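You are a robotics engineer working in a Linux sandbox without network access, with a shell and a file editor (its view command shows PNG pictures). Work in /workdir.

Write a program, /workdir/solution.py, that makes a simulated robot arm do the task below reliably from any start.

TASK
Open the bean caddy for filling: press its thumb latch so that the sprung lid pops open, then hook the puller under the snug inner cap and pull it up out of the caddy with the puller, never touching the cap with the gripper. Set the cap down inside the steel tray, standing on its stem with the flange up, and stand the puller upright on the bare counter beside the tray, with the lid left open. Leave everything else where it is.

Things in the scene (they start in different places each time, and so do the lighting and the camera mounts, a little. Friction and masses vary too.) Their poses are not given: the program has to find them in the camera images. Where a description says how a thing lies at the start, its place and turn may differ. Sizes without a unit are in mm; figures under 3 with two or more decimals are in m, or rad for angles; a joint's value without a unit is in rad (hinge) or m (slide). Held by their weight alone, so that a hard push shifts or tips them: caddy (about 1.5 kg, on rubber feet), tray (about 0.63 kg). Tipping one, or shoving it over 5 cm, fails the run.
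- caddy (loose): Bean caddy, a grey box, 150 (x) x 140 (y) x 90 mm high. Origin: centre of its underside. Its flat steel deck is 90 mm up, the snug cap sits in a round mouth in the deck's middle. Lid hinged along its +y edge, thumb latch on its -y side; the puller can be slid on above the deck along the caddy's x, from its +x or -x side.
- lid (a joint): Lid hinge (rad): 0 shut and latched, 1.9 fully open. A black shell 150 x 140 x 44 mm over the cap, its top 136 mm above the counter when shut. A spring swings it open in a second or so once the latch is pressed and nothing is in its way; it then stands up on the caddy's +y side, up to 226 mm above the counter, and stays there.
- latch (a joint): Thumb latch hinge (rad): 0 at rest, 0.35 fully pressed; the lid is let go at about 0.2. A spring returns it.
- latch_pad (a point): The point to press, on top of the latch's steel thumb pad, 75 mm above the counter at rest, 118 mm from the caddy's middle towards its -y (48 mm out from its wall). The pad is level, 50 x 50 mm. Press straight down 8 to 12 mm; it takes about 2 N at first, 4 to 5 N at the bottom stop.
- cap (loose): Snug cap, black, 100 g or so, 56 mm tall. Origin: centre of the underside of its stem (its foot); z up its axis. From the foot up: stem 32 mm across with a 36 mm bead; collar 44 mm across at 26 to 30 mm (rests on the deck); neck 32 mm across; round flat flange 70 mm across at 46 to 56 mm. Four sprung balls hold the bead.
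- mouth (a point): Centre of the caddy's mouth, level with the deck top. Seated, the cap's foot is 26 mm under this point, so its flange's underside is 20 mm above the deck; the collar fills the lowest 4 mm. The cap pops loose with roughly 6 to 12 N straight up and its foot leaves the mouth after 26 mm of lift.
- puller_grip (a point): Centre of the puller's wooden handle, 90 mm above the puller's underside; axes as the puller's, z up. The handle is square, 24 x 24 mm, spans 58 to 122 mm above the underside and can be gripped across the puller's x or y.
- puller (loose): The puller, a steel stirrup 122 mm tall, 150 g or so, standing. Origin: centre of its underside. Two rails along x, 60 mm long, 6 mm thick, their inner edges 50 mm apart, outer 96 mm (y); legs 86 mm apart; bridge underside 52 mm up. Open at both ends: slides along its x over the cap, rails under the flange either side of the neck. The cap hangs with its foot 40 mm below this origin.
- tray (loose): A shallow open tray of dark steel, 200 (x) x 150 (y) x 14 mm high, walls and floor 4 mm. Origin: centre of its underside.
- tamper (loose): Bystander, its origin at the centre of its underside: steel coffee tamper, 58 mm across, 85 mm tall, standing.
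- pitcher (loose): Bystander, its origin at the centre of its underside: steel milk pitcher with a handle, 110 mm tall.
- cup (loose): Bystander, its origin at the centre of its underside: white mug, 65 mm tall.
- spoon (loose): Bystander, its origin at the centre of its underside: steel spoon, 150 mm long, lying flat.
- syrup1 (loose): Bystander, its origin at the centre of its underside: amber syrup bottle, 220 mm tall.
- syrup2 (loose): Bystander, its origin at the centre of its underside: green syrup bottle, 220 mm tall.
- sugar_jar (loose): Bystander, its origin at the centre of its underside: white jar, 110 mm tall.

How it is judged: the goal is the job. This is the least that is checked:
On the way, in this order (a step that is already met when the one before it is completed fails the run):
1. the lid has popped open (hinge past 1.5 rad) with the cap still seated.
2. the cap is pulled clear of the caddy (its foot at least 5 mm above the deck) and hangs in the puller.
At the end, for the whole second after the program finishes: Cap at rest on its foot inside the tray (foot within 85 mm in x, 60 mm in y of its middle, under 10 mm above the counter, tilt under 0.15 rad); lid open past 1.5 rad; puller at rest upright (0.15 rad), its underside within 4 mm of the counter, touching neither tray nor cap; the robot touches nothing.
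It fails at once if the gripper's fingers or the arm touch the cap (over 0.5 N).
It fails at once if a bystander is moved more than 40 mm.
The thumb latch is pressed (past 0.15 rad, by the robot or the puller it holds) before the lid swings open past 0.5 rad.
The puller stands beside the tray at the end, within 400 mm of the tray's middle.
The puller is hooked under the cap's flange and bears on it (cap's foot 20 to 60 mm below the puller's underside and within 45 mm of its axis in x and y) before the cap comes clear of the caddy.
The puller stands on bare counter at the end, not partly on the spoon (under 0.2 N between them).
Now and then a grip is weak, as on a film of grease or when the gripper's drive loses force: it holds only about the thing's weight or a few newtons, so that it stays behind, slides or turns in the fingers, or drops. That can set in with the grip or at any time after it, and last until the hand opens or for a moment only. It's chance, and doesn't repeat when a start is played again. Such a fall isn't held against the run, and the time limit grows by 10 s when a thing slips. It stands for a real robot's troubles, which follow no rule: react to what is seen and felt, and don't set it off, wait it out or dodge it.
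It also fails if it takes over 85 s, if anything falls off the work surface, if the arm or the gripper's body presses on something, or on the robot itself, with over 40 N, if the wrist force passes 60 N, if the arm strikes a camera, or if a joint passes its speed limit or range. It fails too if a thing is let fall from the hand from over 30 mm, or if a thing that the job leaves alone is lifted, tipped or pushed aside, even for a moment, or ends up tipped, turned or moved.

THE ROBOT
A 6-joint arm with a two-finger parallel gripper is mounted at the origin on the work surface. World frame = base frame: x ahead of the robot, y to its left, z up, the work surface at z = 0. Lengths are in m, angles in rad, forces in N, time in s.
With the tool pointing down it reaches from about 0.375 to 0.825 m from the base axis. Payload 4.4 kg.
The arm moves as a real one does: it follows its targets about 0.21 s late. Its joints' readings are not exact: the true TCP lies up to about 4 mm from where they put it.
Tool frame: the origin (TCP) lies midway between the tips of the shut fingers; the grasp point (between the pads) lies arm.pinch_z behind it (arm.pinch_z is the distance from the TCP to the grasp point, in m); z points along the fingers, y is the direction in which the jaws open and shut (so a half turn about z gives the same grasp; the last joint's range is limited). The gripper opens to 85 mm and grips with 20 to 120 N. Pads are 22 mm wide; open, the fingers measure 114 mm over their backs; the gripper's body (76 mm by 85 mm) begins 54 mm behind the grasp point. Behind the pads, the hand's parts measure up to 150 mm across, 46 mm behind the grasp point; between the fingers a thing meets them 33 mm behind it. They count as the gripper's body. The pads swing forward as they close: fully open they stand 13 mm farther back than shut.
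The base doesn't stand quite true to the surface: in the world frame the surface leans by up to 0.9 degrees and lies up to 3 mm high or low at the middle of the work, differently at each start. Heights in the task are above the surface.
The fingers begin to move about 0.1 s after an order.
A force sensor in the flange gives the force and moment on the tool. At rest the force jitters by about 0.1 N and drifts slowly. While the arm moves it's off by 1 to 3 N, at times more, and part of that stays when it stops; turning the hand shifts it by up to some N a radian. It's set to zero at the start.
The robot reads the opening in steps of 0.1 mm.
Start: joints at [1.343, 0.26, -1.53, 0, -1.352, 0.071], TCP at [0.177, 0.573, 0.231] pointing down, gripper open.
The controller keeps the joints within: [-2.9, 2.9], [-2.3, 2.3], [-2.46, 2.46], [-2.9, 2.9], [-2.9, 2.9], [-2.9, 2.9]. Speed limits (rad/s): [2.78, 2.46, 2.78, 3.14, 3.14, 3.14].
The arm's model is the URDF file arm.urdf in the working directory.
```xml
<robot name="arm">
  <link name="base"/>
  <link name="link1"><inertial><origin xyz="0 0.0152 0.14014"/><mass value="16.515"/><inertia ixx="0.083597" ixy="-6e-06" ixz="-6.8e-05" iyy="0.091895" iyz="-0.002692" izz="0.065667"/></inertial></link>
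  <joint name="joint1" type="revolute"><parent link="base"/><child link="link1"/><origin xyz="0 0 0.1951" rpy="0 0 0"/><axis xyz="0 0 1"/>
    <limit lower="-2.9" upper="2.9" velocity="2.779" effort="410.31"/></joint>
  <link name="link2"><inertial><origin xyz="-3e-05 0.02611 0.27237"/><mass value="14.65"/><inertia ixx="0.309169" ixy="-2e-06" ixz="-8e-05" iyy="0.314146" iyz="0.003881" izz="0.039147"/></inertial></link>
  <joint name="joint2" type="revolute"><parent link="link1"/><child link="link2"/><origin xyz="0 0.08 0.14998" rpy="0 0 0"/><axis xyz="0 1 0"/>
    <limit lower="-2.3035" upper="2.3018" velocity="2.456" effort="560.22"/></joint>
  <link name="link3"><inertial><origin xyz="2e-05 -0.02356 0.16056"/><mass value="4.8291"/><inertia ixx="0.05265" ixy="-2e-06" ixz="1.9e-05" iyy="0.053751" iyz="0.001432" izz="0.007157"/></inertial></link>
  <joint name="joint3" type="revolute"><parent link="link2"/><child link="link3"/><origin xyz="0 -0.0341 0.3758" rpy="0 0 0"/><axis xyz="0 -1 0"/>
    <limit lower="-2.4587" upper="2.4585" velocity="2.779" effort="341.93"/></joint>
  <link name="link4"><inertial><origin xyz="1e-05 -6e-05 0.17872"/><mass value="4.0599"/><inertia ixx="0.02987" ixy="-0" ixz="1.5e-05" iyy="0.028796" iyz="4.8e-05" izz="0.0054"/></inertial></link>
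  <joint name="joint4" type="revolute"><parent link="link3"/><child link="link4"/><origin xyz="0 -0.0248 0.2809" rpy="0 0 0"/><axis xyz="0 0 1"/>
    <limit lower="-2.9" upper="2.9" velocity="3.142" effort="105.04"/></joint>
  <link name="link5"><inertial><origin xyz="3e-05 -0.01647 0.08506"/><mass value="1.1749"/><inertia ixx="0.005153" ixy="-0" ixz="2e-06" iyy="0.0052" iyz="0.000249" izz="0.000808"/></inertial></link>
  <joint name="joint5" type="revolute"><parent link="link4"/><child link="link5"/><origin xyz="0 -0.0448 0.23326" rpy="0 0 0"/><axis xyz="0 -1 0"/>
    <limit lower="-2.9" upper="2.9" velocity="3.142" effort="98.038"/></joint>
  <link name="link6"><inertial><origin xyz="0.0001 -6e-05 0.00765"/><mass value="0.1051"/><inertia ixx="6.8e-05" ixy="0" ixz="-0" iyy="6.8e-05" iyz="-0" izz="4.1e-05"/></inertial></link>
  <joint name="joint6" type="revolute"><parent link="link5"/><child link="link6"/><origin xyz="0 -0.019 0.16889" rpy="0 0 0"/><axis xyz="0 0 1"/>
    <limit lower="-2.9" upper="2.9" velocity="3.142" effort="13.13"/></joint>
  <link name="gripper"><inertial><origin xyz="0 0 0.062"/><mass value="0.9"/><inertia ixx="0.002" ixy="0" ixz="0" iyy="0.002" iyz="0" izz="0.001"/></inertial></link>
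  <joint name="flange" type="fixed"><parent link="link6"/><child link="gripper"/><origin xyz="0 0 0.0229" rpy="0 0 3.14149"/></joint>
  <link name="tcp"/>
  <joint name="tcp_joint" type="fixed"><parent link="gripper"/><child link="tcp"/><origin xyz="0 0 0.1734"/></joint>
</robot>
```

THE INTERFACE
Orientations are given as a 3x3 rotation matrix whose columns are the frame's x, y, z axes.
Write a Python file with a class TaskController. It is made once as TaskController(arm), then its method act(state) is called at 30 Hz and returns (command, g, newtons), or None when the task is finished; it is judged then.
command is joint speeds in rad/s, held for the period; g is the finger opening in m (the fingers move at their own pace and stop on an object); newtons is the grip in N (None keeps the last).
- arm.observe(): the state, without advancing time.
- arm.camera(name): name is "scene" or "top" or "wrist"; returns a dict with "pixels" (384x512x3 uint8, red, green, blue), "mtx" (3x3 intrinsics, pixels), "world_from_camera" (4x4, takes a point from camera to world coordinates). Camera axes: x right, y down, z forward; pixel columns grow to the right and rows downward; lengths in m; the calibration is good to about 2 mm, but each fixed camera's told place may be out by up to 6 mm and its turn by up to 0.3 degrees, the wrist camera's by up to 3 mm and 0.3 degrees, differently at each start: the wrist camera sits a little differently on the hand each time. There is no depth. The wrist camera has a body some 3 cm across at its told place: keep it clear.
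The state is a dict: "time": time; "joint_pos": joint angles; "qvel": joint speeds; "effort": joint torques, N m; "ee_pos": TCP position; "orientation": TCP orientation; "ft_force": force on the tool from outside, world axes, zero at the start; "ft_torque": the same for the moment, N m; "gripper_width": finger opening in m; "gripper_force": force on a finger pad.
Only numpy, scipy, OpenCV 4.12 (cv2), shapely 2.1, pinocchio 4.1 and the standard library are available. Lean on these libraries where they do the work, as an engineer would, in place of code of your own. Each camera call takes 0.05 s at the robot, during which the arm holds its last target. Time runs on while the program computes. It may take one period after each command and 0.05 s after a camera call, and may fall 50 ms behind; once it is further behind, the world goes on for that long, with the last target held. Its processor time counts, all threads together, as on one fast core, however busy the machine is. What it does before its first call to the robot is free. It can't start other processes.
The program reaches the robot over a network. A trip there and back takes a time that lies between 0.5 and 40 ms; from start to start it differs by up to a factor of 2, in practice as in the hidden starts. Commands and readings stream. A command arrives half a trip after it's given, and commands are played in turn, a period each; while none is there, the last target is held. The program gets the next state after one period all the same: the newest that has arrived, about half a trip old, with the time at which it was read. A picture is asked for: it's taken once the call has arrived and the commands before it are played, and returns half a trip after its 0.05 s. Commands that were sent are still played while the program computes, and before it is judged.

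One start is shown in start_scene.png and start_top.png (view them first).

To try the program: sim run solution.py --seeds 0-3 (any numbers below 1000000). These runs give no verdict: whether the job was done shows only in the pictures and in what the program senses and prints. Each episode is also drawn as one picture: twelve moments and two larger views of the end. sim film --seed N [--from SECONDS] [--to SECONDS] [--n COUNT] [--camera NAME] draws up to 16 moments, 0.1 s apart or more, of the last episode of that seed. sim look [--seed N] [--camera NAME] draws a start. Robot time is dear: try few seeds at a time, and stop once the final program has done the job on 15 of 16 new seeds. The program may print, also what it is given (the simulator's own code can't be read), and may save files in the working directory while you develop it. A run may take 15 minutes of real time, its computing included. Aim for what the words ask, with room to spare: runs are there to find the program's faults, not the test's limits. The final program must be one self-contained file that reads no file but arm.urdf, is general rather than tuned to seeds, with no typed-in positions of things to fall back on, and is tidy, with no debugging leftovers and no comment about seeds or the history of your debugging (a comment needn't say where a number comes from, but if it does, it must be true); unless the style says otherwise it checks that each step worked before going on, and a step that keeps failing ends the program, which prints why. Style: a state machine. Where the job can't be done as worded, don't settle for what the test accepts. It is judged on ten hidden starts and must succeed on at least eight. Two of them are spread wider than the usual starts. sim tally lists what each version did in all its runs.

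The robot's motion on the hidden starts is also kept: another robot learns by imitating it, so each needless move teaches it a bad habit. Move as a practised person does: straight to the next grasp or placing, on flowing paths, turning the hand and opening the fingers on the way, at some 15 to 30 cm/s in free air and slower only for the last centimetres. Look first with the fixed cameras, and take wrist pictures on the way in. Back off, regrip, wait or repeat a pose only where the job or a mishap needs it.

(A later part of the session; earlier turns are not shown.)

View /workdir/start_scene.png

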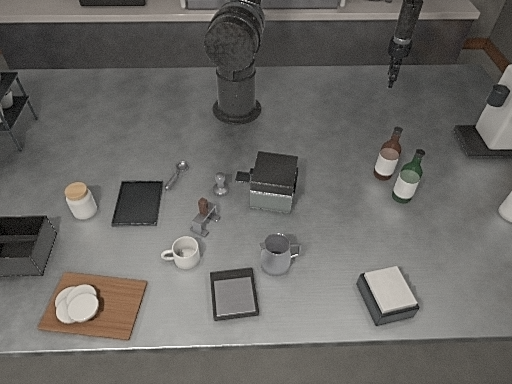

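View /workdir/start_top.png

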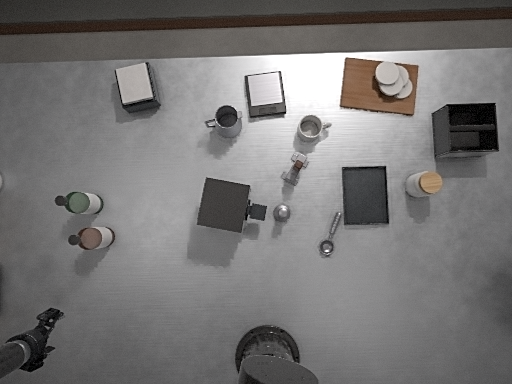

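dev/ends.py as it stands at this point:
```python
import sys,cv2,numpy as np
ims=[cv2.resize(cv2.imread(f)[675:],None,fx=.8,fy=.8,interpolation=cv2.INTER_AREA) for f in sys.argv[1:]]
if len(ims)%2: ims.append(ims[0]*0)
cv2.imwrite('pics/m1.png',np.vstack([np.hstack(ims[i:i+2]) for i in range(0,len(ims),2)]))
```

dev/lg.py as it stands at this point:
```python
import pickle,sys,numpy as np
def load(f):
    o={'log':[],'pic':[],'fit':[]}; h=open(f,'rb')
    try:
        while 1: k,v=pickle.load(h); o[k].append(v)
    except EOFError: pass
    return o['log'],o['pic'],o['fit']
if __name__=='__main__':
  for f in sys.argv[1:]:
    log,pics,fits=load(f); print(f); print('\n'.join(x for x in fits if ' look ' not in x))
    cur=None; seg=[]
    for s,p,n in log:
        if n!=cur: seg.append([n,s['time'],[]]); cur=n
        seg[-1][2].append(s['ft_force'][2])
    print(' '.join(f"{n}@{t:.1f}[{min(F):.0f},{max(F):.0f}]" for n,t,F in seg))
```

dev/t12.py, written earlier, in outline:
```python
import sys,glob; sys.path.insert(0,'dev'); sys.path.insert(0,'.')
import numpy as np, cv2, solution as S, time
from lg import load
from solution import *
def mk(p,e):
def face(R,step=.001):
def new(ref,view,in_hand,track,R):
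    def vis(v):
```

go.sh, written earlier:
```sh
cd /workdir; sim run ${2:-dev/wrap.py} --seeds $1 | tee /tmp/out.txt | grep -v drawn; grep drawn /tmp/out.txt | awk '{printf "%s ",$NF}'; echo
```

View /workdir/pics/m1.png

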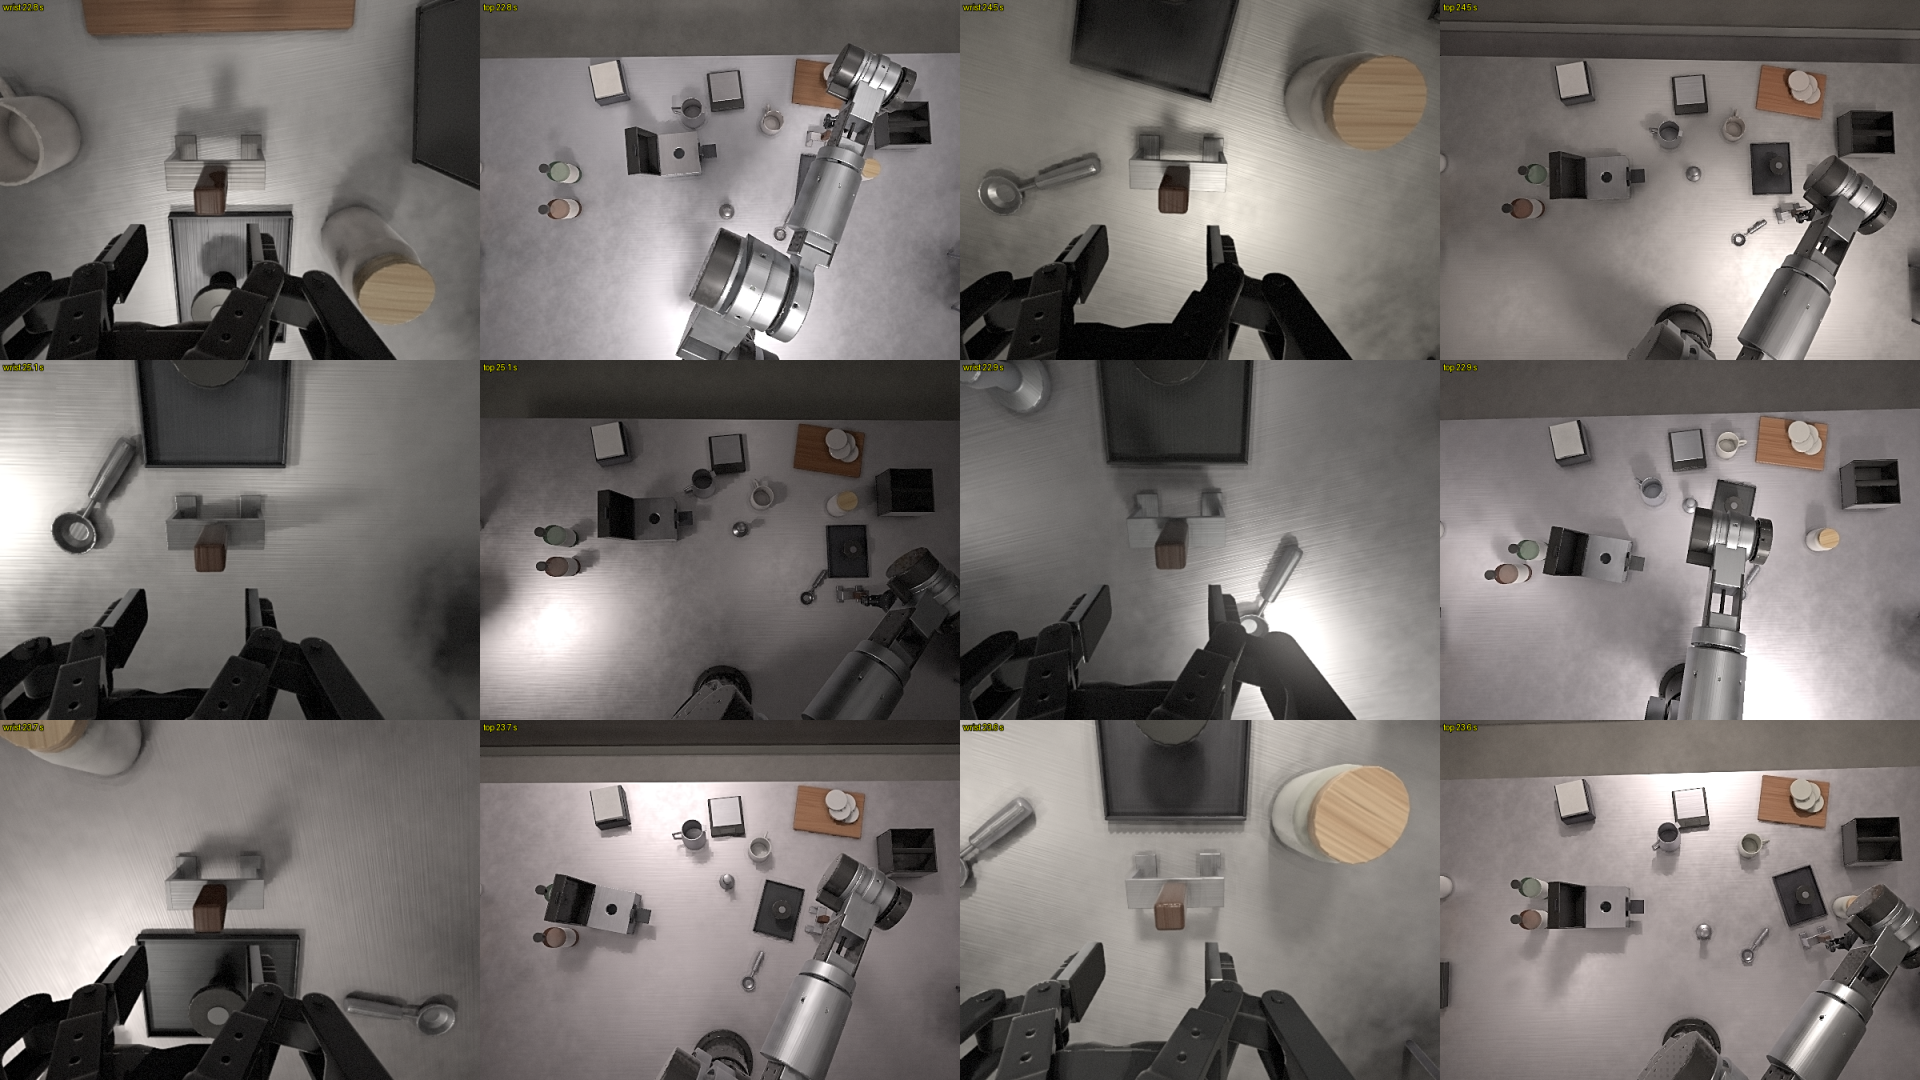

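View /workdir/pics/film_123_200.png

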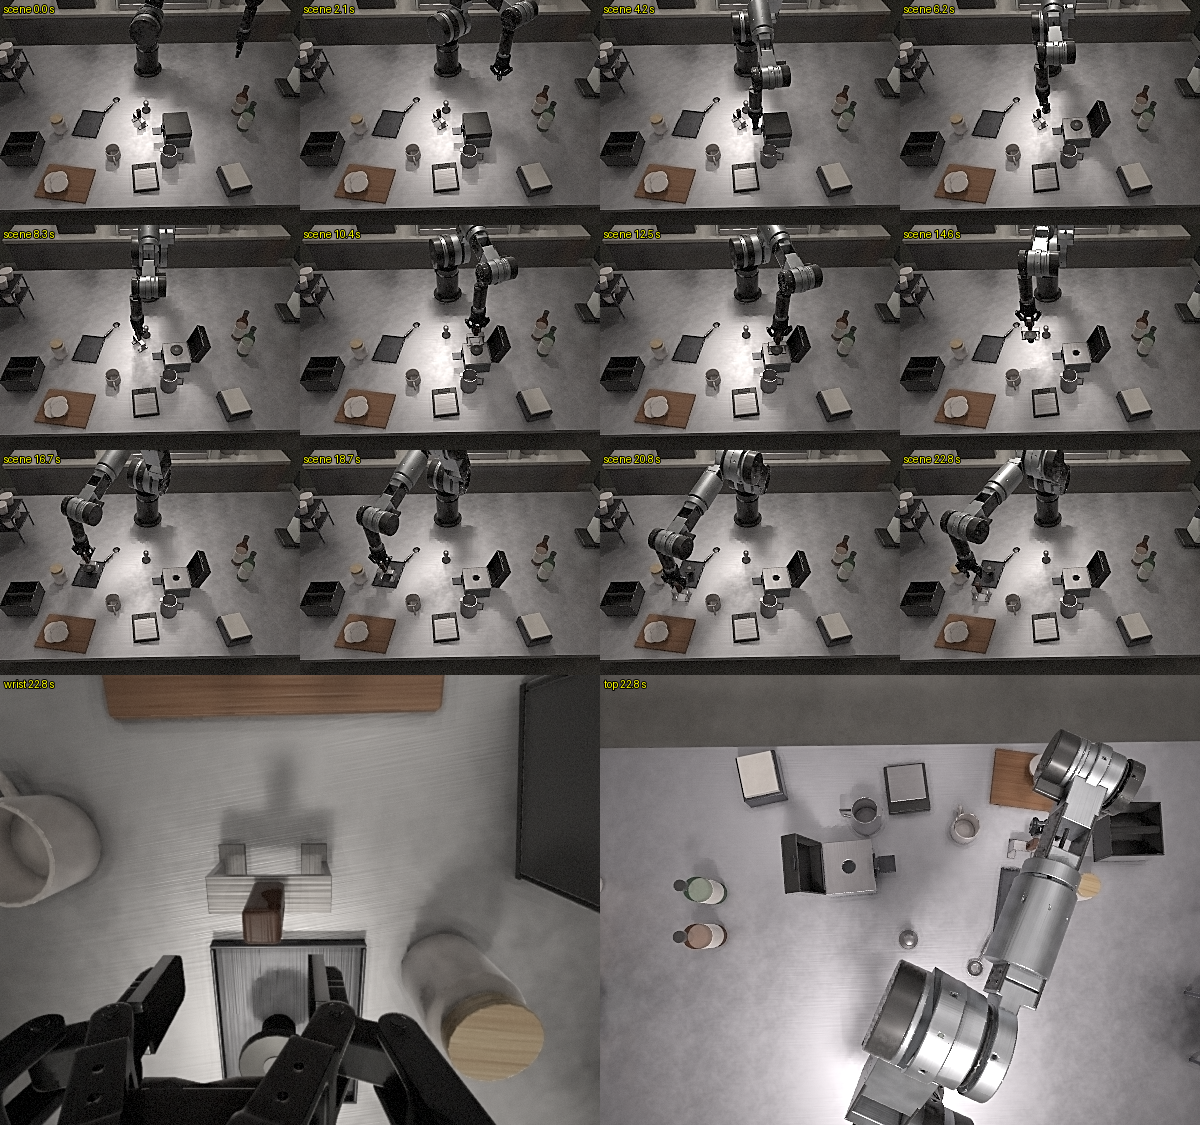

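```bash
cd /workdir && bash dev/go.sh 206-215 solution.py; P=$(grep -o '/workdir/pics.*png' /tmp/out.txt); python3 dev/ends.py $(echo "$P" | head -6); cp pics/m1.png pics/m2.png; python3 dev/ends.py $(echo "$P" | tail -4); sim tally | tail -1
```

```text
seed 206: ran (23.25 s, 0.17 s of it while the program computed)
  peaks (forces smoothed over 0.04 s; joint_speed as a share of its limit): {'wrist_N': 12.35, 'joint_speed': 0.38}
  printed:
     21.8 s  finished
seed 207: stopped at 20.22 s: the force at the wrist passed 60 N (20.22 s, 0.09 s of it while the program computed)
  peaks (forces smoothed over 0.04 s; joint_speed as a share of its limit): {'wrist_N': 61.5, 'joint_speed': 0.39}
seed 208: ran (24.37 s, 0.24 s of it while the program computed)
  peaks (forces smoothed over 0.04 s; joint_speed as a share of its limit): {'wrist_N': 16.58, 'joint_speed': 0.33}
  printed:
     22.9 s  finished
seed 209: stopped at 20.73 s: the force at the wrist passed 60 N (20.73 s, 0.09 s of it while the program computed)
  peaks (forces smoothed over 0.04 s; joint_speed as a share of its limit): {'wrist_N': 61.77, 'joint_speed': 0.35}
seed 210: ran (22.4 s, 0.19 s of it while the program computed)
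  peaks (forces smoothed over 0.04 s; joint_speed as a share of its limit): {'wrist_N': 23.31, 'joint_speed': 0.58}
  printed:
     20.9 s  finished
seed 211: ran (23.42 s, 0.13 s of it while the program computed)
  peaks (forces smoothed over 0.04 s; joint_speed as a share of its limit): {'wrist_N': 14.72, 'joint_speed': 0.31}
  printed:
     22.0 s  finished
seed 212: ran (22.01 s, 0.23 s of it while the program computed)
  peaks (forces smoothed over 0.04 s; joint_speed as a share of its limit): {'wrist_N': 18.6, 'joint_speed': 0.34}
  printed:
     20.6 s  finished
seed 213: ran (22.41 s, 0.15 s of it while the program computed)
  peaks (forces smoothed over 0.04 s; joint_speed as a share of its limit): {'wrist_N': 27.68, 'joint_speed': 0.32}
  printed:
     20.9 s  finished
seed 214: ran (24.67 s, 0.12 s of it while the program computed)
  peaks (forces smoothed over 0.04 s; joint_speed as a share of its limit): {'wrist_N': 21.99, 'joint_speed': 0.56}
  printed:
     23.2 s  finished
seed 215: ran (23.01 s, 0.06 s of it while the program computed)
  peaks (forces smoothed over 0.04 s; joint_speed as a share of its limit): {'wrist_N': 25.36, 'joint_speed': 0.49}
  printed:
     21.6 s  finished
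10 run
/workdir/pics/film_133_206.png /workdir/pics/film_133_207.png /workdir/pics/film_133_208.png /workdir/pics/film_133_209.png /workdir/pics/film_133_210.png /workdir/pics/film_133_211.png /workdir/pics/film_133_212.png /workdir/pics/film_133_213.png /workdir/pics/film_133_214.png /workdir/pics/film_133_215.png 
version 10, solution.py as it stands: 16 runs, on seeds 200-215; peak wrist force 62 N, highest fall 2 mm, largest shift of a thing to be left alone 0 mm
```

```bash
cd /workdir && bash dev/go.sh 207,209; python3 dev/lg.py $(grep -o 'data/s.*pkl' /tmp/out.txt)
```

View /workdir/pics/m2.png

```text
seed 207: stopped at 20.24 s: the force at the wrist passed 60 N (20.24 s, 0.13 s of it while the program computed)
  peaks (forces smoothed over 0.04 s; joint_speed as a share of its limit): {'wrist_N': 69.82, 'joint_speed': 0.39}
  printed:
    log data/s4772_184_0.pkl
    rise -0.0 at -0.6 floor -0.7; rise 0.0 at -4.2 floor -4.3; rise 0.9 at -7.8 floor -7.0; rise 4.2 at -10.5 floor -6.4; 
seed 209: stopped at 20.59 s: the force at the wrist passed 60 N (20.59 s, 0.07 s of it while the program computed)
  peaks (forces smoothed over 0.04 s; joint_speed as a share of its limit): {'wrist_N': 63.39, 'joint_speed': 0.35}
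  printed:
    log data/s4434_244_0.pkl
    rise 0.0 at -1.0 floor -1.0; rise -0.0 at -4.6 floor -4.6; rise 2.8 at -8.4 floor -5.7; 
2 run
/workdir/pics/film_135_207.png /workdir/pics/film_135_209.png 
data/s4772_184_0.pkl
2.5 press CADDY_SHUT c=0.33 d=[ 9.8 -4.  -1.8] z=-1.8
5.6 fetch LID c=0.35 d=[-11.9  -4.    4. ] z=92.8
5.6 fetch LID c=0.15 d=[-5.5 -3.6 -1.6] z=88.6
6.0 fetch PULLER c=0.17 d=[-4.1 -8.  -3.2] z=-2.5
8.1 carry STIRRUP c=0.23 d=[ 0.4  3.  -1.6] z=33.9 held=[ 0.7 -2.1 83.1] p=-0.003
9.7 carry STIRRUP c=0.20 d=[ 0.   0.1 -2.2] z=136.7 held=[ 0.8 -2.1 85.4] p=-0.001
9.7 carry CADDY_OPEN c=0.28 d=[-0.4  3.1  4.2] z=2.4
10.4 carry STIRRUP c=0.20 d=[ 0.   0.1 -0.5] z=106.7 held=[ 0.8 -2.2 85.9] p=0.006
10.4 carry CADDY_OPEN c=0.27 d=[-0.1  0.2 -1.2] z=1.2
12.6 pull STIRRUP c=0.16 d=[ 0.   0.  -0.1] z=114.0 held=[ 0.9 -2.3 86. ] p=-0.001
13.1 pull STIRRUP c=0.16 d=[ 0.2  0.  -0.1] z=141.3 held=[ 1.1 -2.3 86. ] p=-0.001
13.1 pull CAP c=-0.02 d=[-3.3 -1.8  0. ] z=65.2
13.1 pull CAP c=0.33 d=[-2.  -0.2  0. ] z=101.3
15.3 deliver STIRRUP c=0.19 d=[-0.4 -0.2  0.9] z=175.1 held=[ 0.7 -2.1 85.1] p=0.015
15.3 deliver CAP c=0.35 d=[ 0.3  0.1 -0. ] z=135.1
15.3 deliver TRAY c=0.21 d=[ 6.6  2.5 -1.8] z=-3.9
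16.5 set_down STIRRUP c=0.21 d=[0.3 0.1 0. ] z=53.3 held=[ 0.9 -2.2 85.1] p=0.009
16.5 set_down CAP c=0.33 d=[-0.1  0.   0. ] z=13.3
17.1 set_down STIRRUP c=0.22 d=[0.  0.  0.1] z=40.5 held=[ 1.  -2.2 85. ] p=0.010
17.3 set_down STIRRUP c=0.22 d=[ 0. -0. -0.] z=36.9 held=[ 1.  -2.2 85.1] p=0.010
17.6 set_down STIRRUP c=0.22 d=[ 0. -0. -0.] z=33.3 held=[ 1.  -2.2 85.1] p=0.009
17.7 set_down STIRRUP c=0.22 d=[ 0. -0. -0.] z=30.6 held=[ 1.  -2.2 85.1] p=0.009
18.3 slide_off STIRRUP c=0.20 d=[-0. -0. -0.] z=25.5 held=[ 1.  -2.2 85.1] p=0.009
18.3 slide_off CAP c=0.05 d=[ 2.9 -2.8  0. ] z=-14.6
18.3 slide_off CAP c=0.26 d=[1.3 0.5 0. ] z=-5.3
19.5 park STIRRUP c=0.25 d=[-0.1 -0.1 -0.3] z=28.8 held=[ 0.8 -2.1 85.4] p=0.010
press@0.0[-2,4] fetch@4.5[-2,4] carry@7.5[-5,23] slide_on@10.7[-2,-0] pull@11.8[-17,-2] deliver@13.1[-5,-1] set_down@16.3[-4,-1] slide_off@17.7[-3,-1] park@18.9[-3,90]
data/s4434_244_0.pkl
2.3 press CADDY_SHUT c=0.34 d=[ 2.4  3.2 -1.8] z=-1.8
5.6 fetch LID c=0.36 d=[-9.5 -5.5  0.5] z=95.3
5.6 fetch LID c=0.18 d=[-3.   4.9  2.8] z=93.0
5.9 fetch PULLER c=0.24 d=[ 4.8 -0.1 -1.5] z=-0.8
8.0 carry STIRRUP c=0.25 d=[1.  1.5 1.8] z=39.5 held=[ 1.4 -0.5 79.4] p=-0.011
9.8 carry STIRRUP c=0.20 d=[-1.1  0.5 -0.6] z=138.3 held=[ 0.4 -1.  80. ] p=0.011
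9.8 carry CADDY_OPEN c=0.29 d=[-0.3  1.1  3.3] z=1.5
10.6 carry STIRRUP c=0.21 d=[ 0.3 -0.4  1.2] z=107.5 held=[ 0.7 -0.6 78.8] p=0.014
10.6 carry CADDY_OPEN c=0.30 d=[-0.1 -0.   0.1] z=1.6
12.7 pull STIRRUP c=0.20 d=[-0.2  0.1 -1. ] z=113.4 held=[ 0.5 -0.7 79.8] p=0.010
13.2 pull STIRRUP c=0.19 d=[ 0.5  0.2 -0.1] z=142.1 held=[ 1.  -0.8 79.9] p=0.001
13.2 pull CAP c=0.00 d=[-3.4 -2.1  0. ] z=65.6
13.2 pull CAP c=0.34 d=[-1.9 -1.3  0. ] z=102.1
15.7 deliver STIRRUP c=0.20 d=[-0.  -0.3  0.9] z=176.5 held=[ 0.9 -0.5 79. ] p=0.008
15.7 deliver CAP c=0.29 d=[0.  0.3 0. ] z=136.5
15.7 deliver TRAY c=0.21 d=[ 1.8  5.3 -5.1] z=-3.4
16.8 set_down STIRRUP c=0.20 d=[-0.   0.1  0. ] z=57.1 held=[ 0.9 -0.6 79. ] p=0.008
16.8 set_down CAP c=0.28 d=[0. 0. 0.] z=17.1
17.4 set_down STIRRUP c=0.21 d=[ 0. -0. -0.] z=43.4 held=[ 1.  -0.6 79. ] p=0.008
17.7 set_down STIRRUP c=0.20 d=[-0.  0.  0.] z=39.8 held=[ 1.  -0.6 78.9] p=0.009
18.0 set_down STIRRUP c=0.20 d=[ 0. -0. -0.] z=36.0 held=[ 1.  -0.6 78.9] p=0.008
18.5 slide_off STIRRUP c=0.16 d=[ 1.1 -0.1 -0.9] z=28.3 held=[ 2.1 -0.5 79.8] p=-0.015
18.5 slide_off CAP c=0.08 d=[2.2 1.9 0. ] z=-11.7
18.5 slide_off CAP c=0.26 d=[0.7 0.1 0. ] z=-1.3
19.8 park STIRRUP c=0.22 d=[-1.4  0.1  0.4] z=33.7 held=[ 0.7 -0.6 79.5] p=0.009
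press@0.0[-3,5] fetch@4.3[-1,5] carry@7.4[-3,24] slide_on@10.8[-2,-0] pull@11.9[-15,-1] deliver@13.2[-5,-0] set_down@16.7[-4,-1] slide_off@18.0[-2,-0] park@19.2[-3,101]
```

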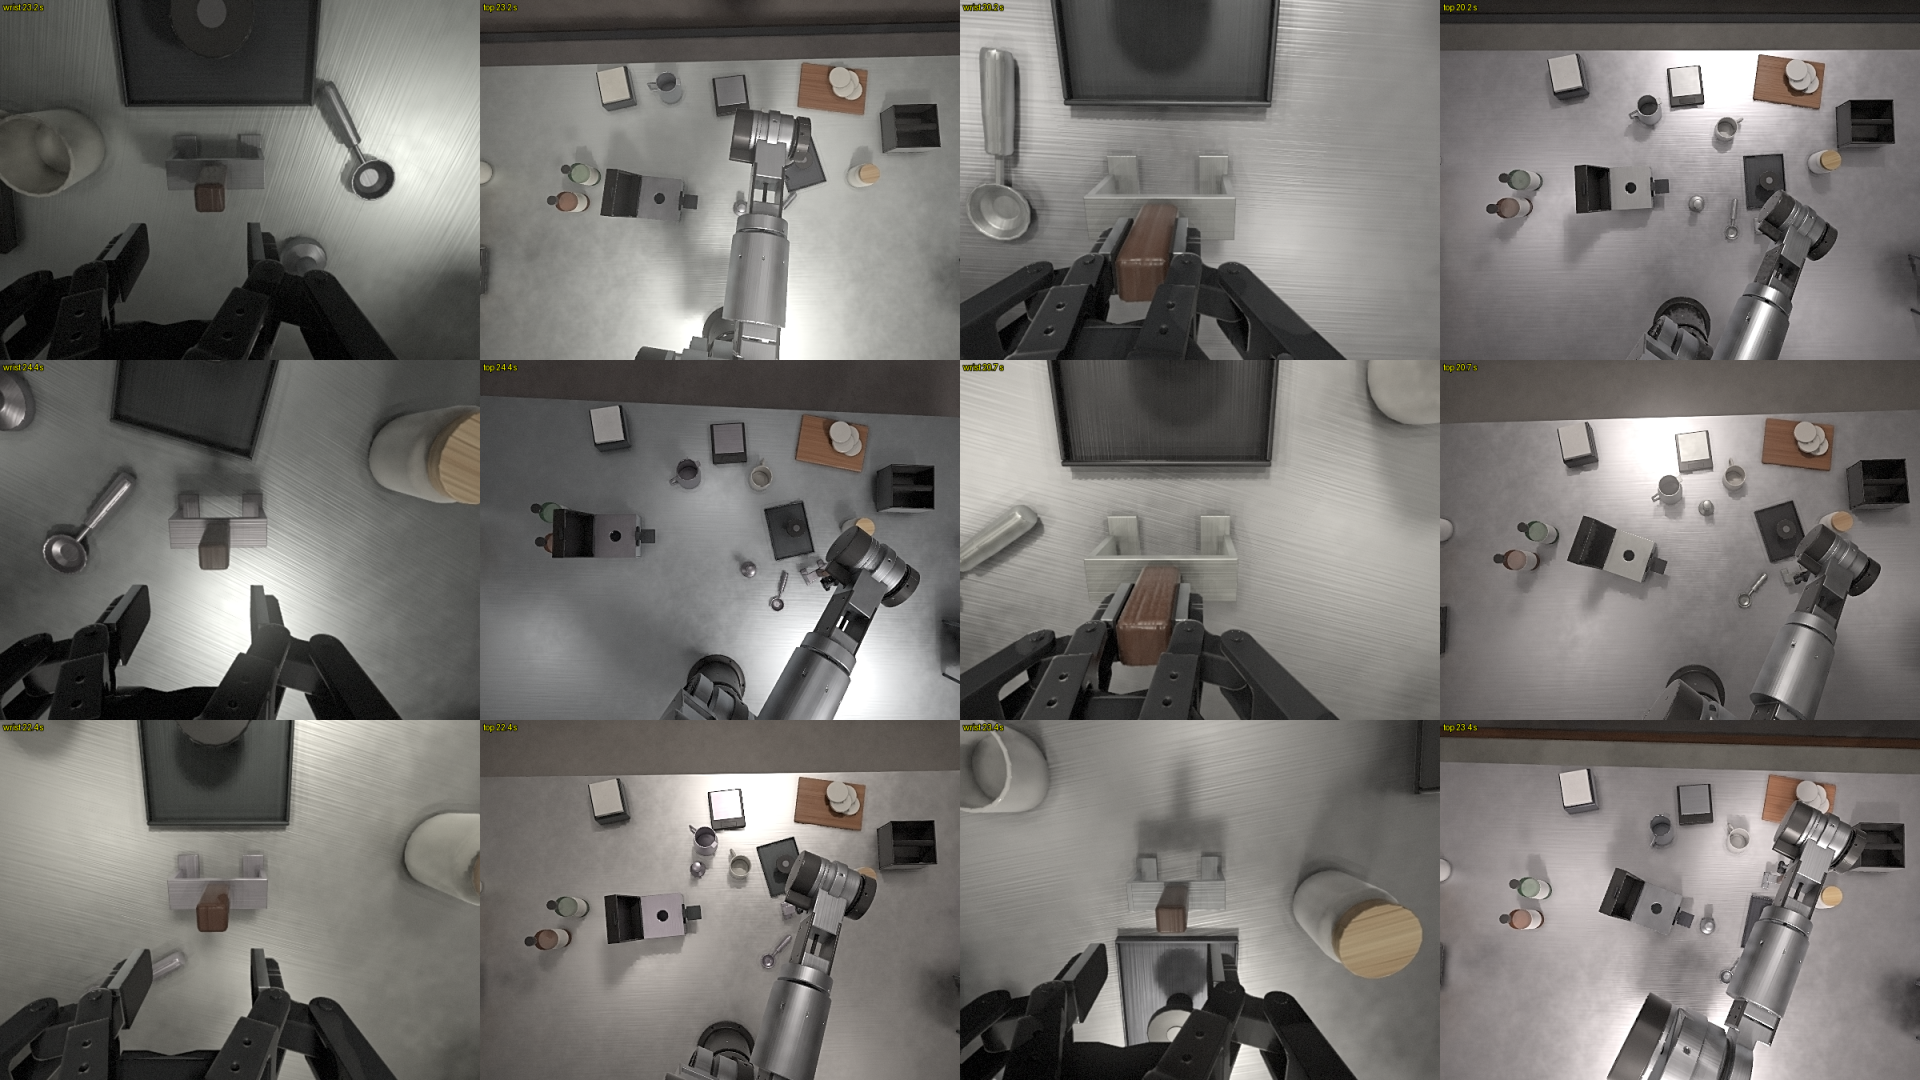

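```bash
cd /workdir && cat > dev/t15.py <<'E'
import sys,glob; sys.path.insert(0,'dev'); sys.path.insert(0,'.')
import numpy as np; from lg import load
np.set_printoptions(precision=1,suppress=True,linewidth=150)
for f in sys.argv[1:]:
    log,pics,fits=load(f); e=[p for p in pics if p[0]=='park'][-1][4]; h=e['held'][2,3]
    print(f,'cap',e['cap'][:3,3]*1000,'tray',e['tray'][:3,3]*1000,'caddy',e['caddy'][:3,3]*1000,'puller',e['puller'][:3,3]*1000)
    L=[x for x in log if x[2]=='park']
    for s,p,n in L[-34:]: print(f"{s['time']:.2f} cmd {1000*(p[2]-h):6.1f} z {1000*(s['ee_pos'][2]-h):6.1f} xy {np.array(s['ee_pos'][:2])*1000} F {np.array(s['ft_force'])} w {s['gripper_width']*1000:.1f}")
E
python3 dev/t15.py data/s4772_184_0.pkl data/s4434_244_0.pkl
```

```text
data/s4772_184_0.pkl cap [ 534.9 -316.4   -5.3] tray [ 534.6 -315.7   -2.9] caddy [512.6 179.3   1.2] puller [685.   25.5  -0.9]
19.07 cmd   29.7 z   31.8 xy [ 477.6 -322.7] F [-2.5 -1.6 -2.4] w 23.5
19.11 cmd   29.7 z   32.0 xy [ 474.7 -323. ] F [-2.1 -1.8 -2.1] w 23.5
19.14 cmd   29.7 z   32.1 xy [ 471.7 -323.2] F [-2.2 -2.7 -2.1] w 23.5
19.18 cmd   29.7 z   31.9 xy [ 468.6 -323.2] F [-2.1 -2.3 -2. ] w 23.5
19.21 cmd   29.7 z   31.6 xy [ 465.4 -323.2] F [-2.2 -2.3 -2.5] w 23.5
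19.24 cmd   29.7 z   31.2 xy [ 461.7 -323.3] F [-2.  -1.8 -2. ] w 23.5
19.27 cmd   29.7 z   30.7 xy [ 457.7 -323.4] F [-2.2 -1.7 -1.6] w 23.5
19.31 cmd   29.7 z   30.1 xy [ 453.4 -323.5] F [-1.7 -1.6 -2.4] w 23.5
19.34 cmd   29.7 z   29.6 xy [ 448.6 -323.6] F [-1.5 -1.7 -2.7] w 23.5
19.38 cmd   29.7 z   29.2 xy [ 443.5 -323.7] F [-2.1 -2.1 -2.9] w 23.5
19.41 cmd   29.7 z   28.9 xy [ 438.2 -323.8] F [-2.9 -1.7 -2.3] w 23.5
19.44 cmd   29.7 z   28.7 xy [ 432.6 -324. ] F [-2.4 -1.6 -2.3] w 23.5
19.48 cmd   29.7 z   28.7 xy [ 427.  -324.1] F [-2.  -2.2 -2.2] w 23.5
19.51 cmd   29.7 z   28.9 xy [ 421.3 -324.4] F [-2.9 -0.6 -1.1] w 23.5
19.54 cmd   29.7 z   29.1 xy [ 415.6 -324.6] F [-3.3 -1.6 -1.4] w 23.5
19.62 cmd   29.3 z   29.9 xy [ 401.5 -325.2] F [-3.1 -2.4 -1.9] w 23.5
19.66 cmd   28.5 z   30.2 xy [ 396.4 -325.4] F [-3.3 -2.1 -2. ] w 23.5
19.69 cmd   26.9 z   30.7 xy [ 392.  -325.6] F [-3.  -0.8 -1.7] w 23.5
19.73 cmd   24.6 z   31.1 xy [ 388.2 -325.8] F [-3.2 -1.8 -1.3] w 23.5
19.76 cmd   21.6 z   31.5 xy [ 385.  -326.1] F [-2.6 -1.8 -1.3] w 23.5
19.79 cmd   18.0 z   31.6 xy [ 382.2 -326.4] F [-2.6 -1.7 -1.5] w 23.5
19.82 cmd   14.1 z   31.4 xy [ 379.8 -326.8] F [-3.1 -1.9 -1.7] w 23.5
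19.86 cmd   10.2 z   30.7 xy [ 377.9 -327.1] F [-3.2 -1.3 -1.2] w 23.5
19.89 cmd    6.6 z   29.5 xy [ 376.3 -327.4] F [-2.7 -1.6 -0.9] w 23.5
19.93 cmd    3.6 z   27.7 xy [ 375.1 -327.6] F [-3.2 -1.5 -2.1] w 23.5
19.96 cmd    1.3 z   25.8 xy [ 374.2 -327.8] F [-2.9 -2.  -2. ] w 23.5
19.99 cmd   -0.3 z   23.5 xy [ 373.7 -327.9] F [-2.7 -1.  -2. ] w 23.5
20.02 cmd   -1.2 z   20.8 xy [ 373.2 -328. ] F [-2.5 -1.1 -2.1] w 23.5
20.06 cmd   -1.7 z   17.8 xy [ 372.7 -327.8] F [-3.2 -2.  -2. ] w 23.5
20.09 cmd   -2.1 z   14.4 xy [ 372.2 -327.6] F [-3.5 -1.7 -2. ] w 23.5
20.12 cmd   -2.5 z   11.0 xy [ 371.5 -327.2] F [-3.  -1.9 -1.4] w 23.5
20.16 cmd   -2.9 z    7.6 xy [ 370.7 -326.7] F [-2.2 -1.8 -1.4] w 23.5
20.19 cmd   -3.3 z    4.5 xy [ 370.  -326.2] F [-2.7 -2.  -2. ] w 23.5
20.23 cmd   -3.4 z    2.7 xy [ 370.4 -326.4] F [18.8  8.7 90. ] w 23.5
data/s4434_244_0.pkl cap [ 582.3 -339.2   -1.3] tray [ 582.  -338.9    0.4] caddy [503.  218.9   1.6] puller [515.3 -89.1  -0.1]
19.43 cmd   33.7 z   35.8 xy [ 517.1 -358.7] F [ 3.7  0.2 -0.9] w 23.5
19.47 cmd   33.7 z   35.6 xy [ 513.9 -359.6] F [ 3.1  0.4 -1.1] w 23.5
19.50 cmd   33.7 z   35.2 xy [ 510.4 -360.5] F [ 3.2  0.1 -0.4] w 23.5
19.53 cmd   33.7 z   34.8 xy [ 506.5 -361.5] F [ 3.9 -0.7 -1.1] w 23.5
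19.57 cmd   33.7 z   34.3 xy [ 502.3 -362.5] F [ 3.3 -0.3 -1.1] w 23.5
19.60 cmd   33.7 z   33.8 xy [ 497.7 -363.6] F [ 3.1 -0.6 -2. ] w 23.5
19.63 cmd   33.7 z   33.4 xy [ 492.8 -364.8] F [ 1.9 -1.5 -1.4] w 23.5
19.67 cmd   33.7 z   33.1 xy [ 487.5 -366. ] F [ 3.3 -1.8 -1.6] w 23.5
19.70 cmd   33.7 z   33.0 xy [ 482.1 -367.4] F [ 3.  -1.4 -2.1] w 23.5
19.73 cmd   33.7 z   33.0 xy [ 476.5 -368.8] F [ 3.6 -1.2 -1.9] w 23.5
19.77 cmd   33.7 z   33.1 xy [ 470.9 -370.2] F [ 3.4 -1.2 -1.2] w 23.5
19.80 cmd   33.7 z   33.4 xy [ 465.3 -371.8] F [ 3.1 -1.2 -1.6] w 23.5
19.88 cmd   33.3 z   34.2 xy [ 451.7 -375.5] F [ 2.6 -1.2 -1.6] w 23.5
19.92 cmd   32.5 z   34.6 xy [ 446.8 -376.8] F [ 2.9 -0.9 -1.5] w 23.5
19.95 cmd   30.9 z   35.0 xy [ 442.6 -378. ] F [ 3.3 -0.1 -1.6] w 23.5
19.98 cmd   28.6 z   35.5 xy [ 438.9 -379.1] F [ 3.  -0.2 -1.9] w 23.5
20.02 cmd   25.6 z   35.7 xy [ 435.8 -380.1] F [ 2.2 -0.9 -0.6] w 23.5
20.05 cmd   22.0 z   35.8 xy [ 433.1 -381.1] F [ 2.7 -1.  -0.6] w 23.5
20.08 cmd   18.1 z   35.5 xy [ 430.8 -382. ] F [ 2.8 -1.1 -0.6] w 23.5
20.12 cmd   14.2 z   34.8 xy [ 428.9 -382.8] F [ 3.2 -1.6 -1. ] w 23.5
20.15 cmd   10.6 z   33.5 xy [ 427.4 -383.5] F [ 2.5 -1.5 -0.5] w 23.5
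20.18 cmd    7.6 z   31.8 xy [ 426.2 -384. ] F [ 3.2 -1.1 -0.8] w 23.5
20.22 cmd    5.2 z   30.1 xy [ 425.5 -384.4] F [ 3.7 -1.1 -1. ] w 23.5
20.25 cmd    3.7 z   28.0 xy [ 425.  -384.7] F [ 3.2 -1.7  0.6] w 23.5
20.28 cmd    2.8 z   25.5 xy [ 424.6 -384.9] F [ 3.  -0.9 -0.4] w 23.5
20.32 cmd    2.3 z   22.6 xy [ 424.3 -384.9] F [ 3.8 -0.8 -0.7] w 23.5
20.35 cmd    1.9 z   19.3 xy [ 423.8 -384.7] F [ 2.8 -1.2 -0.7] w 23.5
20.38 cmd    1.5 z   15.8 xy [ 423.2 -384.3] F [ 2.9 -1.4 -1.5] w 23.5
20.42 cmd    1.1 z   12.4 xy [ 422.7 -383.7] F [ 3.1 -2.  -2.3] w 23.5
20.45 cmd    0.7 z    9.1 xy [ 422.1 -383.1] F [ 3.7 -1.1 -2.4] w 23.5
20.48 cmd    0.3 z    6.3 xy [ 421.5 -382.7] F [ 4.  -1.3 -2.5] w 23.5
20.52 cmd   -0.1 z    4.0 xy [ 421.  -382.4] F [ 3.2 -1.5 -2.5] w 23.5
20.55 cmd   -0.4 z    2.8 xy [ 421.2 -382.5] F [12.1  8.8 54.4] w 23.6
20.58 cmd    0.0 z    2.1 xy [ 421.5 -382.8] F [ 16.6  14.1 101.1] w 23.6
```

```bash
cd /workdir && cat > dev/t16.py <<'E'
import sys,glob,os; sys.path.insert(0,'dev'); sys.path.insert(0,'.')
import numpy as np; from lg import load
np.set_printoptions(precision=1,suppress=True,linewidth=170)
for f in sorted(glob.glob('data/[rs]4*.pkl'),key=os.path.getmtime):
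    try: log,pics,fits=load(f); e=[p for p in pics if p[0]=='park'][-1][4]
    except Exception as x: continue
    h=e['held'][2,3]; L=[x for x in log if x[2]=='park']
    F=np.array([s['ft_force'][2] for s,_,_ in L]); z=np.array([s['ee_pos'][2]-h for s,_,_ in L])*1000; F-=np.median(F)
    i=np.argmax(F>4) if (F>4).any() else -1
    tv=[x.split('z=')[1] for x in fits if 'TRAY' in x and 'deliver' in x]
    print(f[6:-4].ljust(11),'trayvis',tv[-1:], 'capfloor %.1f'%(e['cap'][2,3]*1000-4),'cap',e['cap'][:2,3]*1000,'spot',np.array(L[-1][0]['ee_pos'][:2])*1000,'touch %.1f'%z[i] if i>0 else 'free  %.1f'%z.min(),'v %.0f'%((z[i-3]-z[i-1])*15),'Fmax %.0f'%F.max(), 'd %.1f'%((z[i] if i>0 else z.min())-e['cap'][2,3]*1000+4), F[i:i+7] if i>0 else '')
E
python3 dev/t16.py
```

```text
4799_90_1   trayvis ['-6.3'] capfloor -0.8 cap [ 491.2 -353.1] spot [ 657.3 -339.1] free  -0.7 v 5 Fmax 2 d 0.1 
4643_230_1  trayvis ['-2.8'] capfloor -1.7 cap [ 544.7 -330.8] spot [ 710.3 -321.3] free  -0.5 v 4 Fmax 2 d 1.3 
4482_332_0  trayvis ['-1.0'] capfloor 0.9 cap [ 580.7 -377.2] spot [ 614.5 -239.5] free  1.1 v 0 Fmax 2 d 0.2 
4186_15_2   trayvis ['0.0'] capfloor -6.5 cap [ 536.5 -416.9] spot [ 368.4 -397.1] free  2.2 v 6 Fmax 2 d 8.7 
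4533_318_2  trayvis ['-2.0'] capfloor 0.2 cap [ 558.3 -282.4] spot [ 526.5 -420.1] free  1.0 v 7 Fmax 2 d 0.9 
4407_218_2  trayvis ['-13.2'] capfloor -15.6 cap [ 563.5 -437.3] spot [ 403.9 -408.7] touch -10.1 v 29 Fmax 10 d 5.5 [ 7.   9.   9.4 10.2  1.2]
4434_244_0  trayvis ['-3.4'] capfloor -5.3 cap [ 582.3 -339.2] spot [ 421.5 -382.8] touch 2.8 v 77 Fmax 103 d 8.1 [ 55.7 102.5]
4772_184_0  trayvis ['-3.9'] capfloor -9.3 cap [ 534.9 -316.4] spot [ 370.4 -326.4] touch 2.7 v 97 Fmax 92 d 12.0 [92.]
```

```bash
cd /workdir && cat > dev/t17.py <<'E'
import sys; sys.path.insert(0,'dev')
from t12 import *
np.set_printoptions(precision=1,suppress=True,linewidth=170)
for n in '4799_90_1 4643_230_1 4482_332_0 4186_15_2 4533_318_2 4407_218_2 4434_244_0 4772_184_0'.split():
    log,pics,fits=load(f'data/s{n}.pkl'); print(n); tray=[p for p in pics if p[0]=='park'][-1][4]['tray']
    for t,c,p,st,e in pics:
        if c=='wrist' and t in('deliver','set_down','slide_off','park'):
            v=mk(p,e); v.blockers.append((CAP,v.hand@e['held']@e['hanging'] if t!='park' else e['cap']))
            X,k=fit(TRAY,tray,[v],(.012,.012,.015,0,0,.03))
            print('  ',t.ljust(10),'hand',v.hand[:3,3]*1000,'st',np.array(st['ee_pos'])*1000,'tray',X[:3,3]*1000,'c %.2f'%k, 'q',np.round(st['joint_pos'],2).tolist())
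E
python3 dev/t17.py
```

```text
4799_90_1
   deliver    hand [ 490.3 -268.9  254.1] st [ 490.3 -268.9  254.1] tray [ 492.5 -350.    -6. ] c 0.18 q [-0.43, 0.14, -1.62, 0.0, -1.38, -0.51]
   set_down   hand [ 489.4 -353.3  135.1] st [ 489.4 -353.3  135.1] tray [ 491.  -352.2   -6.3] c 0.16 q [-0.55, 0.35, -1.62, 0.0, -1.18, -0.64]
   set_down   hand [ 489.7 -354.4  122.9] st [ 489.7 -354.4  122.9] tray [ 490.8 -352.3   -6.5] c 0.19 q [-0.56, 0.36, -1.63, -0.0, -1.15, -0.64]
   set_down   hand [ 489.4 -354.2  119.3] st [ 489.5 -354.2  119.3] tray [ 490.7 -352.3   -6.2] c 0.20 q [-0.56, 0.36, -1.63, -0.0, -1.15, -0.64]
   set_down   hand [ 489.8 -354.4  115.7] st [ 489.8 -354.4  115.7] tray [ 490.8 -352.3   -6.3] c 0.19 q [-0.56, 0.37, -1.63, -0.0, -1.14, -0.64]
   slide_off  hand [ 498.1 -356.4  120.5] st [ 497.7 -356.5  120.3] tray [ 490.9 -352.2   -6.3] c 0.19 q [-0.55, 0.38, -1.61, -0.0, -1.15, -0.63]
   park       hand [ 610.7 -344.7  122.8] st [ 610.8 -344.7  122.8] tray [ 491.4 -352.1   -3.2] c 0.22 q [-0.45, 0.6, -1.3, -0.0, -1.24, -0.54]
4643_230_1
   deliver    hand [ 528.4 -244.7  255.7] st [ 528.2 -242.7  255.7] tray [ 544.3 -330.1   -4.2] c 0.20 q [-0.36, 0.19, -1.56, 0.0, -1.38, -0.39]
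   set_down   hand [ 542.2 -330.3  135.4] st [ 542.2 -330.3  135.4] tray [ 545.3 -329.6   -6.2] c 0.22 q [-0.48, 0.43, -1.52, 0.0, -1.2, -0.55]
   set_down   hand [ 542.6 -331.3  122.8] st [ 542.6 -331.3  122.8] tray [ 545.2 -329.6   -6.2] c 0.22 q [-0.48, 0.44, -1.53, -0.0, -1.17, -0.55]
   set_down   hand [ 542.3 -331.2  119.2] st [ 542.3 -331.2  119.2] tray [ 545.3 -329.6   -6.4] c 0.23 q [-0.48, 0.44, -1.53, -0.0, -1.17, -0.55]
   slide_off  hand [ 550.6 -333.6  116.7] st [ 550.6 -333.6  116.7] tray [ 544.9 -329.6   -6.1] c 0.24 q [-0.48, 0.46, -1.51, -0.0, -1.17, -0.54]
   park       hand [ 663.6 -325.   119.4] st [ 663.6 -325.   119.4] tray [ 541.  -317.7   -3.1] c 0.00 q [-0.4, 0.71, -1.15, -0.0, -1.28, -0.46]
4482_332_0
   deliver    hand [ 570.3 -299.1  251.5] st [ 570.3 -299.1  251.5] tray [ 580.3 -379.9   -6.4] c 0.16 q [-0.42, 0.36, -1.37, 0.0, -1.41, -1.61]
   set_down   hand [ 579.4 -378.2  135.3] st [ 579.4 -378.2  135.3] tray [ 578.7 -377.8   -0.7] c 0.23 q [-0.52, 0.57, -1.32, 0.0, -1.25, -1.85]
   set_down   hand [ 579.9 -378.8  122.1] st [ 579.9 -378.8  122.1] tray [ 578.7 -378.    -0.7] c 0.23 q [-0.52, 0.58, -1.33, 0.0, -1.23, -1.85]
   slide_off  hand [ 580.7 -371.2  116.9] st [ 580.7 -371.2  116.9] tray [ 578.8 -377.7   -0.5] c 0.20 q [-0.51, 0.58, -1.34, -0.0, -1.22, -1.84]
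   park       hand [ 604.3 -283.8  120.3] st [ 604.3 -283.8  120.3] tray [ 578.8 -378.1   -1.7] c 0.18 q [-0.37, 0.52, -1.42, -0.0, -1.2, -1.71]
4186_15_2
   deliver    hand [ 548.5 -332.9  255.6] st [ 548.5 -332.9  255.6] tray [ 538.9 -401.4  -10.4] c 0.18 q [-0.48, 0.35, -1.37, 0.0, -1.42, -0.34]
   set_down   hand [ 535.2 -417.1  138.8] st [ 535.2 -417.1  138.8] tray [ 538.3 -403.6   -0.4] c 0.19 q [-0.6, 0.53, -1.36, 0.0, -1.25, -0.47]
   set_down   hand [ 535.7 -418.1  124.3] st [ 535.7 -418.1  124.3] tray [ 538.  -404.8    2.3] c 0.18 q [-0.6, 0.55, -1.38, 0.0, -1.22, -0.47]
   set_down   hand [ 535.5 -417.9  120.7] st [ 535.5 -417.9  120.7] tray [ 539.4 -400.6   -7.7] c 0.20 q [-0.6, 0.55, -1.38, 0.0, -1.21, -0.47]
   set_down   hand [ 535.9 -418.2  116.7] st [ 535.9 -418.2  116.7] tray [ 539.2 -400.5   -7.6] c 0.20 q [-0.6, 0.55, -1.38, 0.0, -1.2, -0.47]
   set_down   hand [ 535.7 -418.1  114.5] st [ 535.7 -418.1  114.5] tray [ 539.3 -400.5   -7.6] c 0.20 q [-0.6, 0.55, -1.38, 0.0, -1.2, -0.47]
   slide_off  hand [ 528.3 -416.8  109.9] st [ 528.3 -416.8  109.9] tray [ 539.4 -400.6   -7.5] c 0.19 q [-0.6, 0.55, -1.4, -0.0, -1.2, -0.47]
   park       hand [ 413.4 -403.   139.8] st [ 413.4 -402.9  139.8] tray [ 544.3 -403.5   -1.3] c 0.19 q [-0.7, 0.28, -1.69, -0.0, -1.17, -0.57]
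4533_318_2
   deliver    hand [ 563.4 -188.9  249. ] st [ 563.4 -188.9  249. ] tray [ 557.2 -282.7   -2. ] c 0.19 q [-0.25, 0.23, -1.53, 0.0, -1.38, 1.25]
   set_down   hand [ 559.6 -279.8  134.7] st [ 559.6 -279.8  134.7] tray [ 557.4 -279.7   -2.8] c 0.22 q [-0.4, 0.4, -1.55, 0.0, -1.19, 1.4]
   set_down   hand [ 560.2 -280.6  122.6] st [ 560.2 -280.6  122.6] tray [ 557.4 -279.6   -2.8] c 0.21 q [-0.4, 0.41, -1.56, 0.0, -1.17, 1.4]
   set_down   hand [ 560.  -280.5  119.1] st [ 560.  -280.5  119.1] tray [ 557.4 -279.6   -2.7] c 0.21 q [-0.4, 0.42, -1.56, 0.0, -1.16, 1.4]
   slide_off  hand [ 556.4 -287.6  117. ] st [ 556.4 -287.6  117. ] tray [ 557.3 -279.7   -2.7] c 0.20 q [-0.41, 0.42, -1.56, -0.0, -1.16, 1.39]
   park       hand [ 538.1 -376.8  120.9] st [ 538.1 -376.8  120.8] tray [ 558.  -279.4   -2.5] c 0.24 q [-0.55, 0.49, -1.46, -0.0, -1.19, 1.25]
4407_218_2
   deliver    hand [ 571.8 -348.2  252.6] st [ 571.8 -348.2  252.6] tray [ 561.  -435.6  -14.3] c 0.18 q [-0.48, 0.43, -1.28, 0.0, -1.43, -0.37]
   deliver    hand [ 562.3 -450.9  201.2] st [ 562.3 -450.9  201.2] tray [ 566.  -435.7  -14. ] c 0.23 q [-0.62, 0.6, -1.14, 0.0, -1.4, -0.48]
   set_down   hand [ 558.8 -440.   126.1] st [ 558.8 -440.   126.1] tray [ 565.2 -435.7  -13.5] c 0.23 q [-0.61, 0.63, -1.25, 0.0, -1.26, -0.45]
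   set_down   hand [ 560.  -440.8  111.4] st [ 560.  -440.8  111.4] tray [ 565.2 -435.7  -13.4] c 0.23 q [-0.61, 0.64, -1.26, 0.0, -1.23, -0.45]
   set_down   hand [ 559.9 -440.8  107.6] st [ 559.9 -440.8  107.6] tray [ 565.2 -435.7  -13.4] c 0.23 q [-0.61, 0.65, -1.26, 0.0, -1.23, -0.45]
   set_down   hand [ 560.1 -440.9  103.7] st [ 560.1 -440.9  103.7] tray [ 565.1 -435.7  -13.4] c 0.23 q [-0.61, 0.65, -1.27, 0.0, -1.22, -0.45]
   slide_off  hand [ 552.8 -435.8   97.6] st [ 552.8 -435.8   97.6] tray [ 564.9 -435.6  -13.4] c 0.23 q [-0.61, 0.64, -1.29, 0.0, -1.21, -0.45]
   set_down   hand [ 557.5 -439.4  105.7] st [ 557.5 -439.4  105.7] tray [ 565.3 -435.7  -13.5] c 0.21 q [-0.61, 0.64, -1.29, -0.0, -1.21, -0.45]
   set_down   hand [ 559.8 -441.   101.5] st [ 559.8 -441.   101.5] tray [ 565.  -435.6  -13.5] c 0.23 q [-0.61, 0.65, -1.27, -0.0, -1.22, -0.45]
   slide_off  hand [ 552.8 -438.8  101.1] st [ 552.8 -438.8  101.1] tray [ 565.1 -435.7  -13.3] c 0.22 q [-0.61, 0.64, -1.29, -0.0, -1.21, -0.45]
   park       hand [ 451.3 -418.5  100.8] st [ 451.3 -418.5  100.8] tray [ 561.2 -435.   -12.7] c 0.23 q [-0.68, 0.41, -1.61, -0.0, -1.12, -0.52]
4434_244_0
   deliver    hand [ 566.5 -262.4  255.5] st [ 566.5 -262.4  255.5] tray [ 581.9 -339.    -3.9] c 0.21 q [-0.37, 0.31, -1.43, 0.0, -1.4, -0.54]
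   set_down   hand [ 578.9 -338.8  136.1] st [ 578.9 -338.8  136.1] tray [ 581.2 -338.9   -2.1] c 0.25 q [-0.47, 0.51, -1.39, 0.0, -1.23, -0.73]
   set_down   hand [ 579.3 -339.4  122.4] st [ 579.3 -339.4  122.6] tray [ 581.1 -338.9   -1.8] c 0.24 q [-0.47, 0.53, -1.41, 0.0, -1.21, -0.73]
   set_down   hand [ 579.2 -339.3  118.8] st [ 579.2 -339.3  118.8] tray [ 580.9 -339.    -1.9] c 0.25 q [-0.47, 0.53, -1.41, 0.0, -1.2, -0.73]
   set_down   hand [ 579.2 -339.8  114.9] st [ 579.2 -339.8  114.9] tray [ 581.1 -338.9   -1.8] c 0.25 q [-0.47, 0.53, -1.41, -0.0, -1.19, -0.73]
   slide_off  hand [ 571.8 -341.   108.1] st [ 572.  -340.9  108.1] tray [ 583.1 -338.4   -1.6] c 0.22 q [-0.47, 0.53, -1.43, -0.0, -1.19, -0.74]
   park       hand [ 465.3 -371.8  113.2] st [ 465.3 -371.8  113.2] tray [ 586.6 -337.1   -0.4] c 0.25 q [-0.6, 0.35, -1.66, -0.0, -1.13, -0.87]
4772_184_0
   deliver    hand [ 520.3 -237.5  260.2] st [ 520.3 -237.5  260.2] tray [ 534.6 -315.7   -3.9] c 0.21 q [-0.35, 0.17, -1.58, 0.0, -1.39, -0.41]
   set_down   hand [ 531.9 -317.4  138.4] st [ 531.9 -317.4  138.4] tray [ 534.3 -315.6   -2.4] c 0.24 q [-0.47, 0.38, -1.56, 0.0, -1.2, -0.53]
   set_down   hand [ 532.2 -318.5  125.5] st [ 532.2 -318.5  125.5] tray [ 534.3 -315.7   -2.4] c 0.24 q [-0.47, 0.4, -1.58, -0.0, -1.17, -0.53]
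   set_down   hand [ 531.9 -318.3  121.9] st [ 531.9 -318.3  121.9] tray [ 534.3 -315.7   -2.2] c 0.25 q [-0.47, 0.4, -1.58, -0.0, -1.16, -0.53]
   set_down   hand [ 532.2 -318.5  118.4] st [ 532.2 -318.5  118.4] tray [ 534.2 -315.7   -2.2] c 0.25 q [-0.47, 0.4, -1.58, -0.0, -1.15, -0.53]
   set_down   hand [ 532.  -318.4  115.7] st [ 532.  -318.4  115.7] tray [ 534.3 -315.7   -2.2] c 0.25 q [-0.47, 0.41, -1.58, -0.0, -1.15, -0.53]
   slide_off  hand [ 524.6 -318.4  110.6] st [ 524.6 -318.4  110.6] tray [ 534.3 -315.7   -2.2] c 0.25 q [-0.48, 0.4, -1.6, -0.0, -1.15, -0.53]
   park       hand [ 415.6 -324.6  114.2] st [ 415.6 -324.6  114.2] tray [ 540.5 -315.5   -0.8] c 0.24 q [-0.58, 0.18, -1.86, 0.0, -1.1, -0.64]
```

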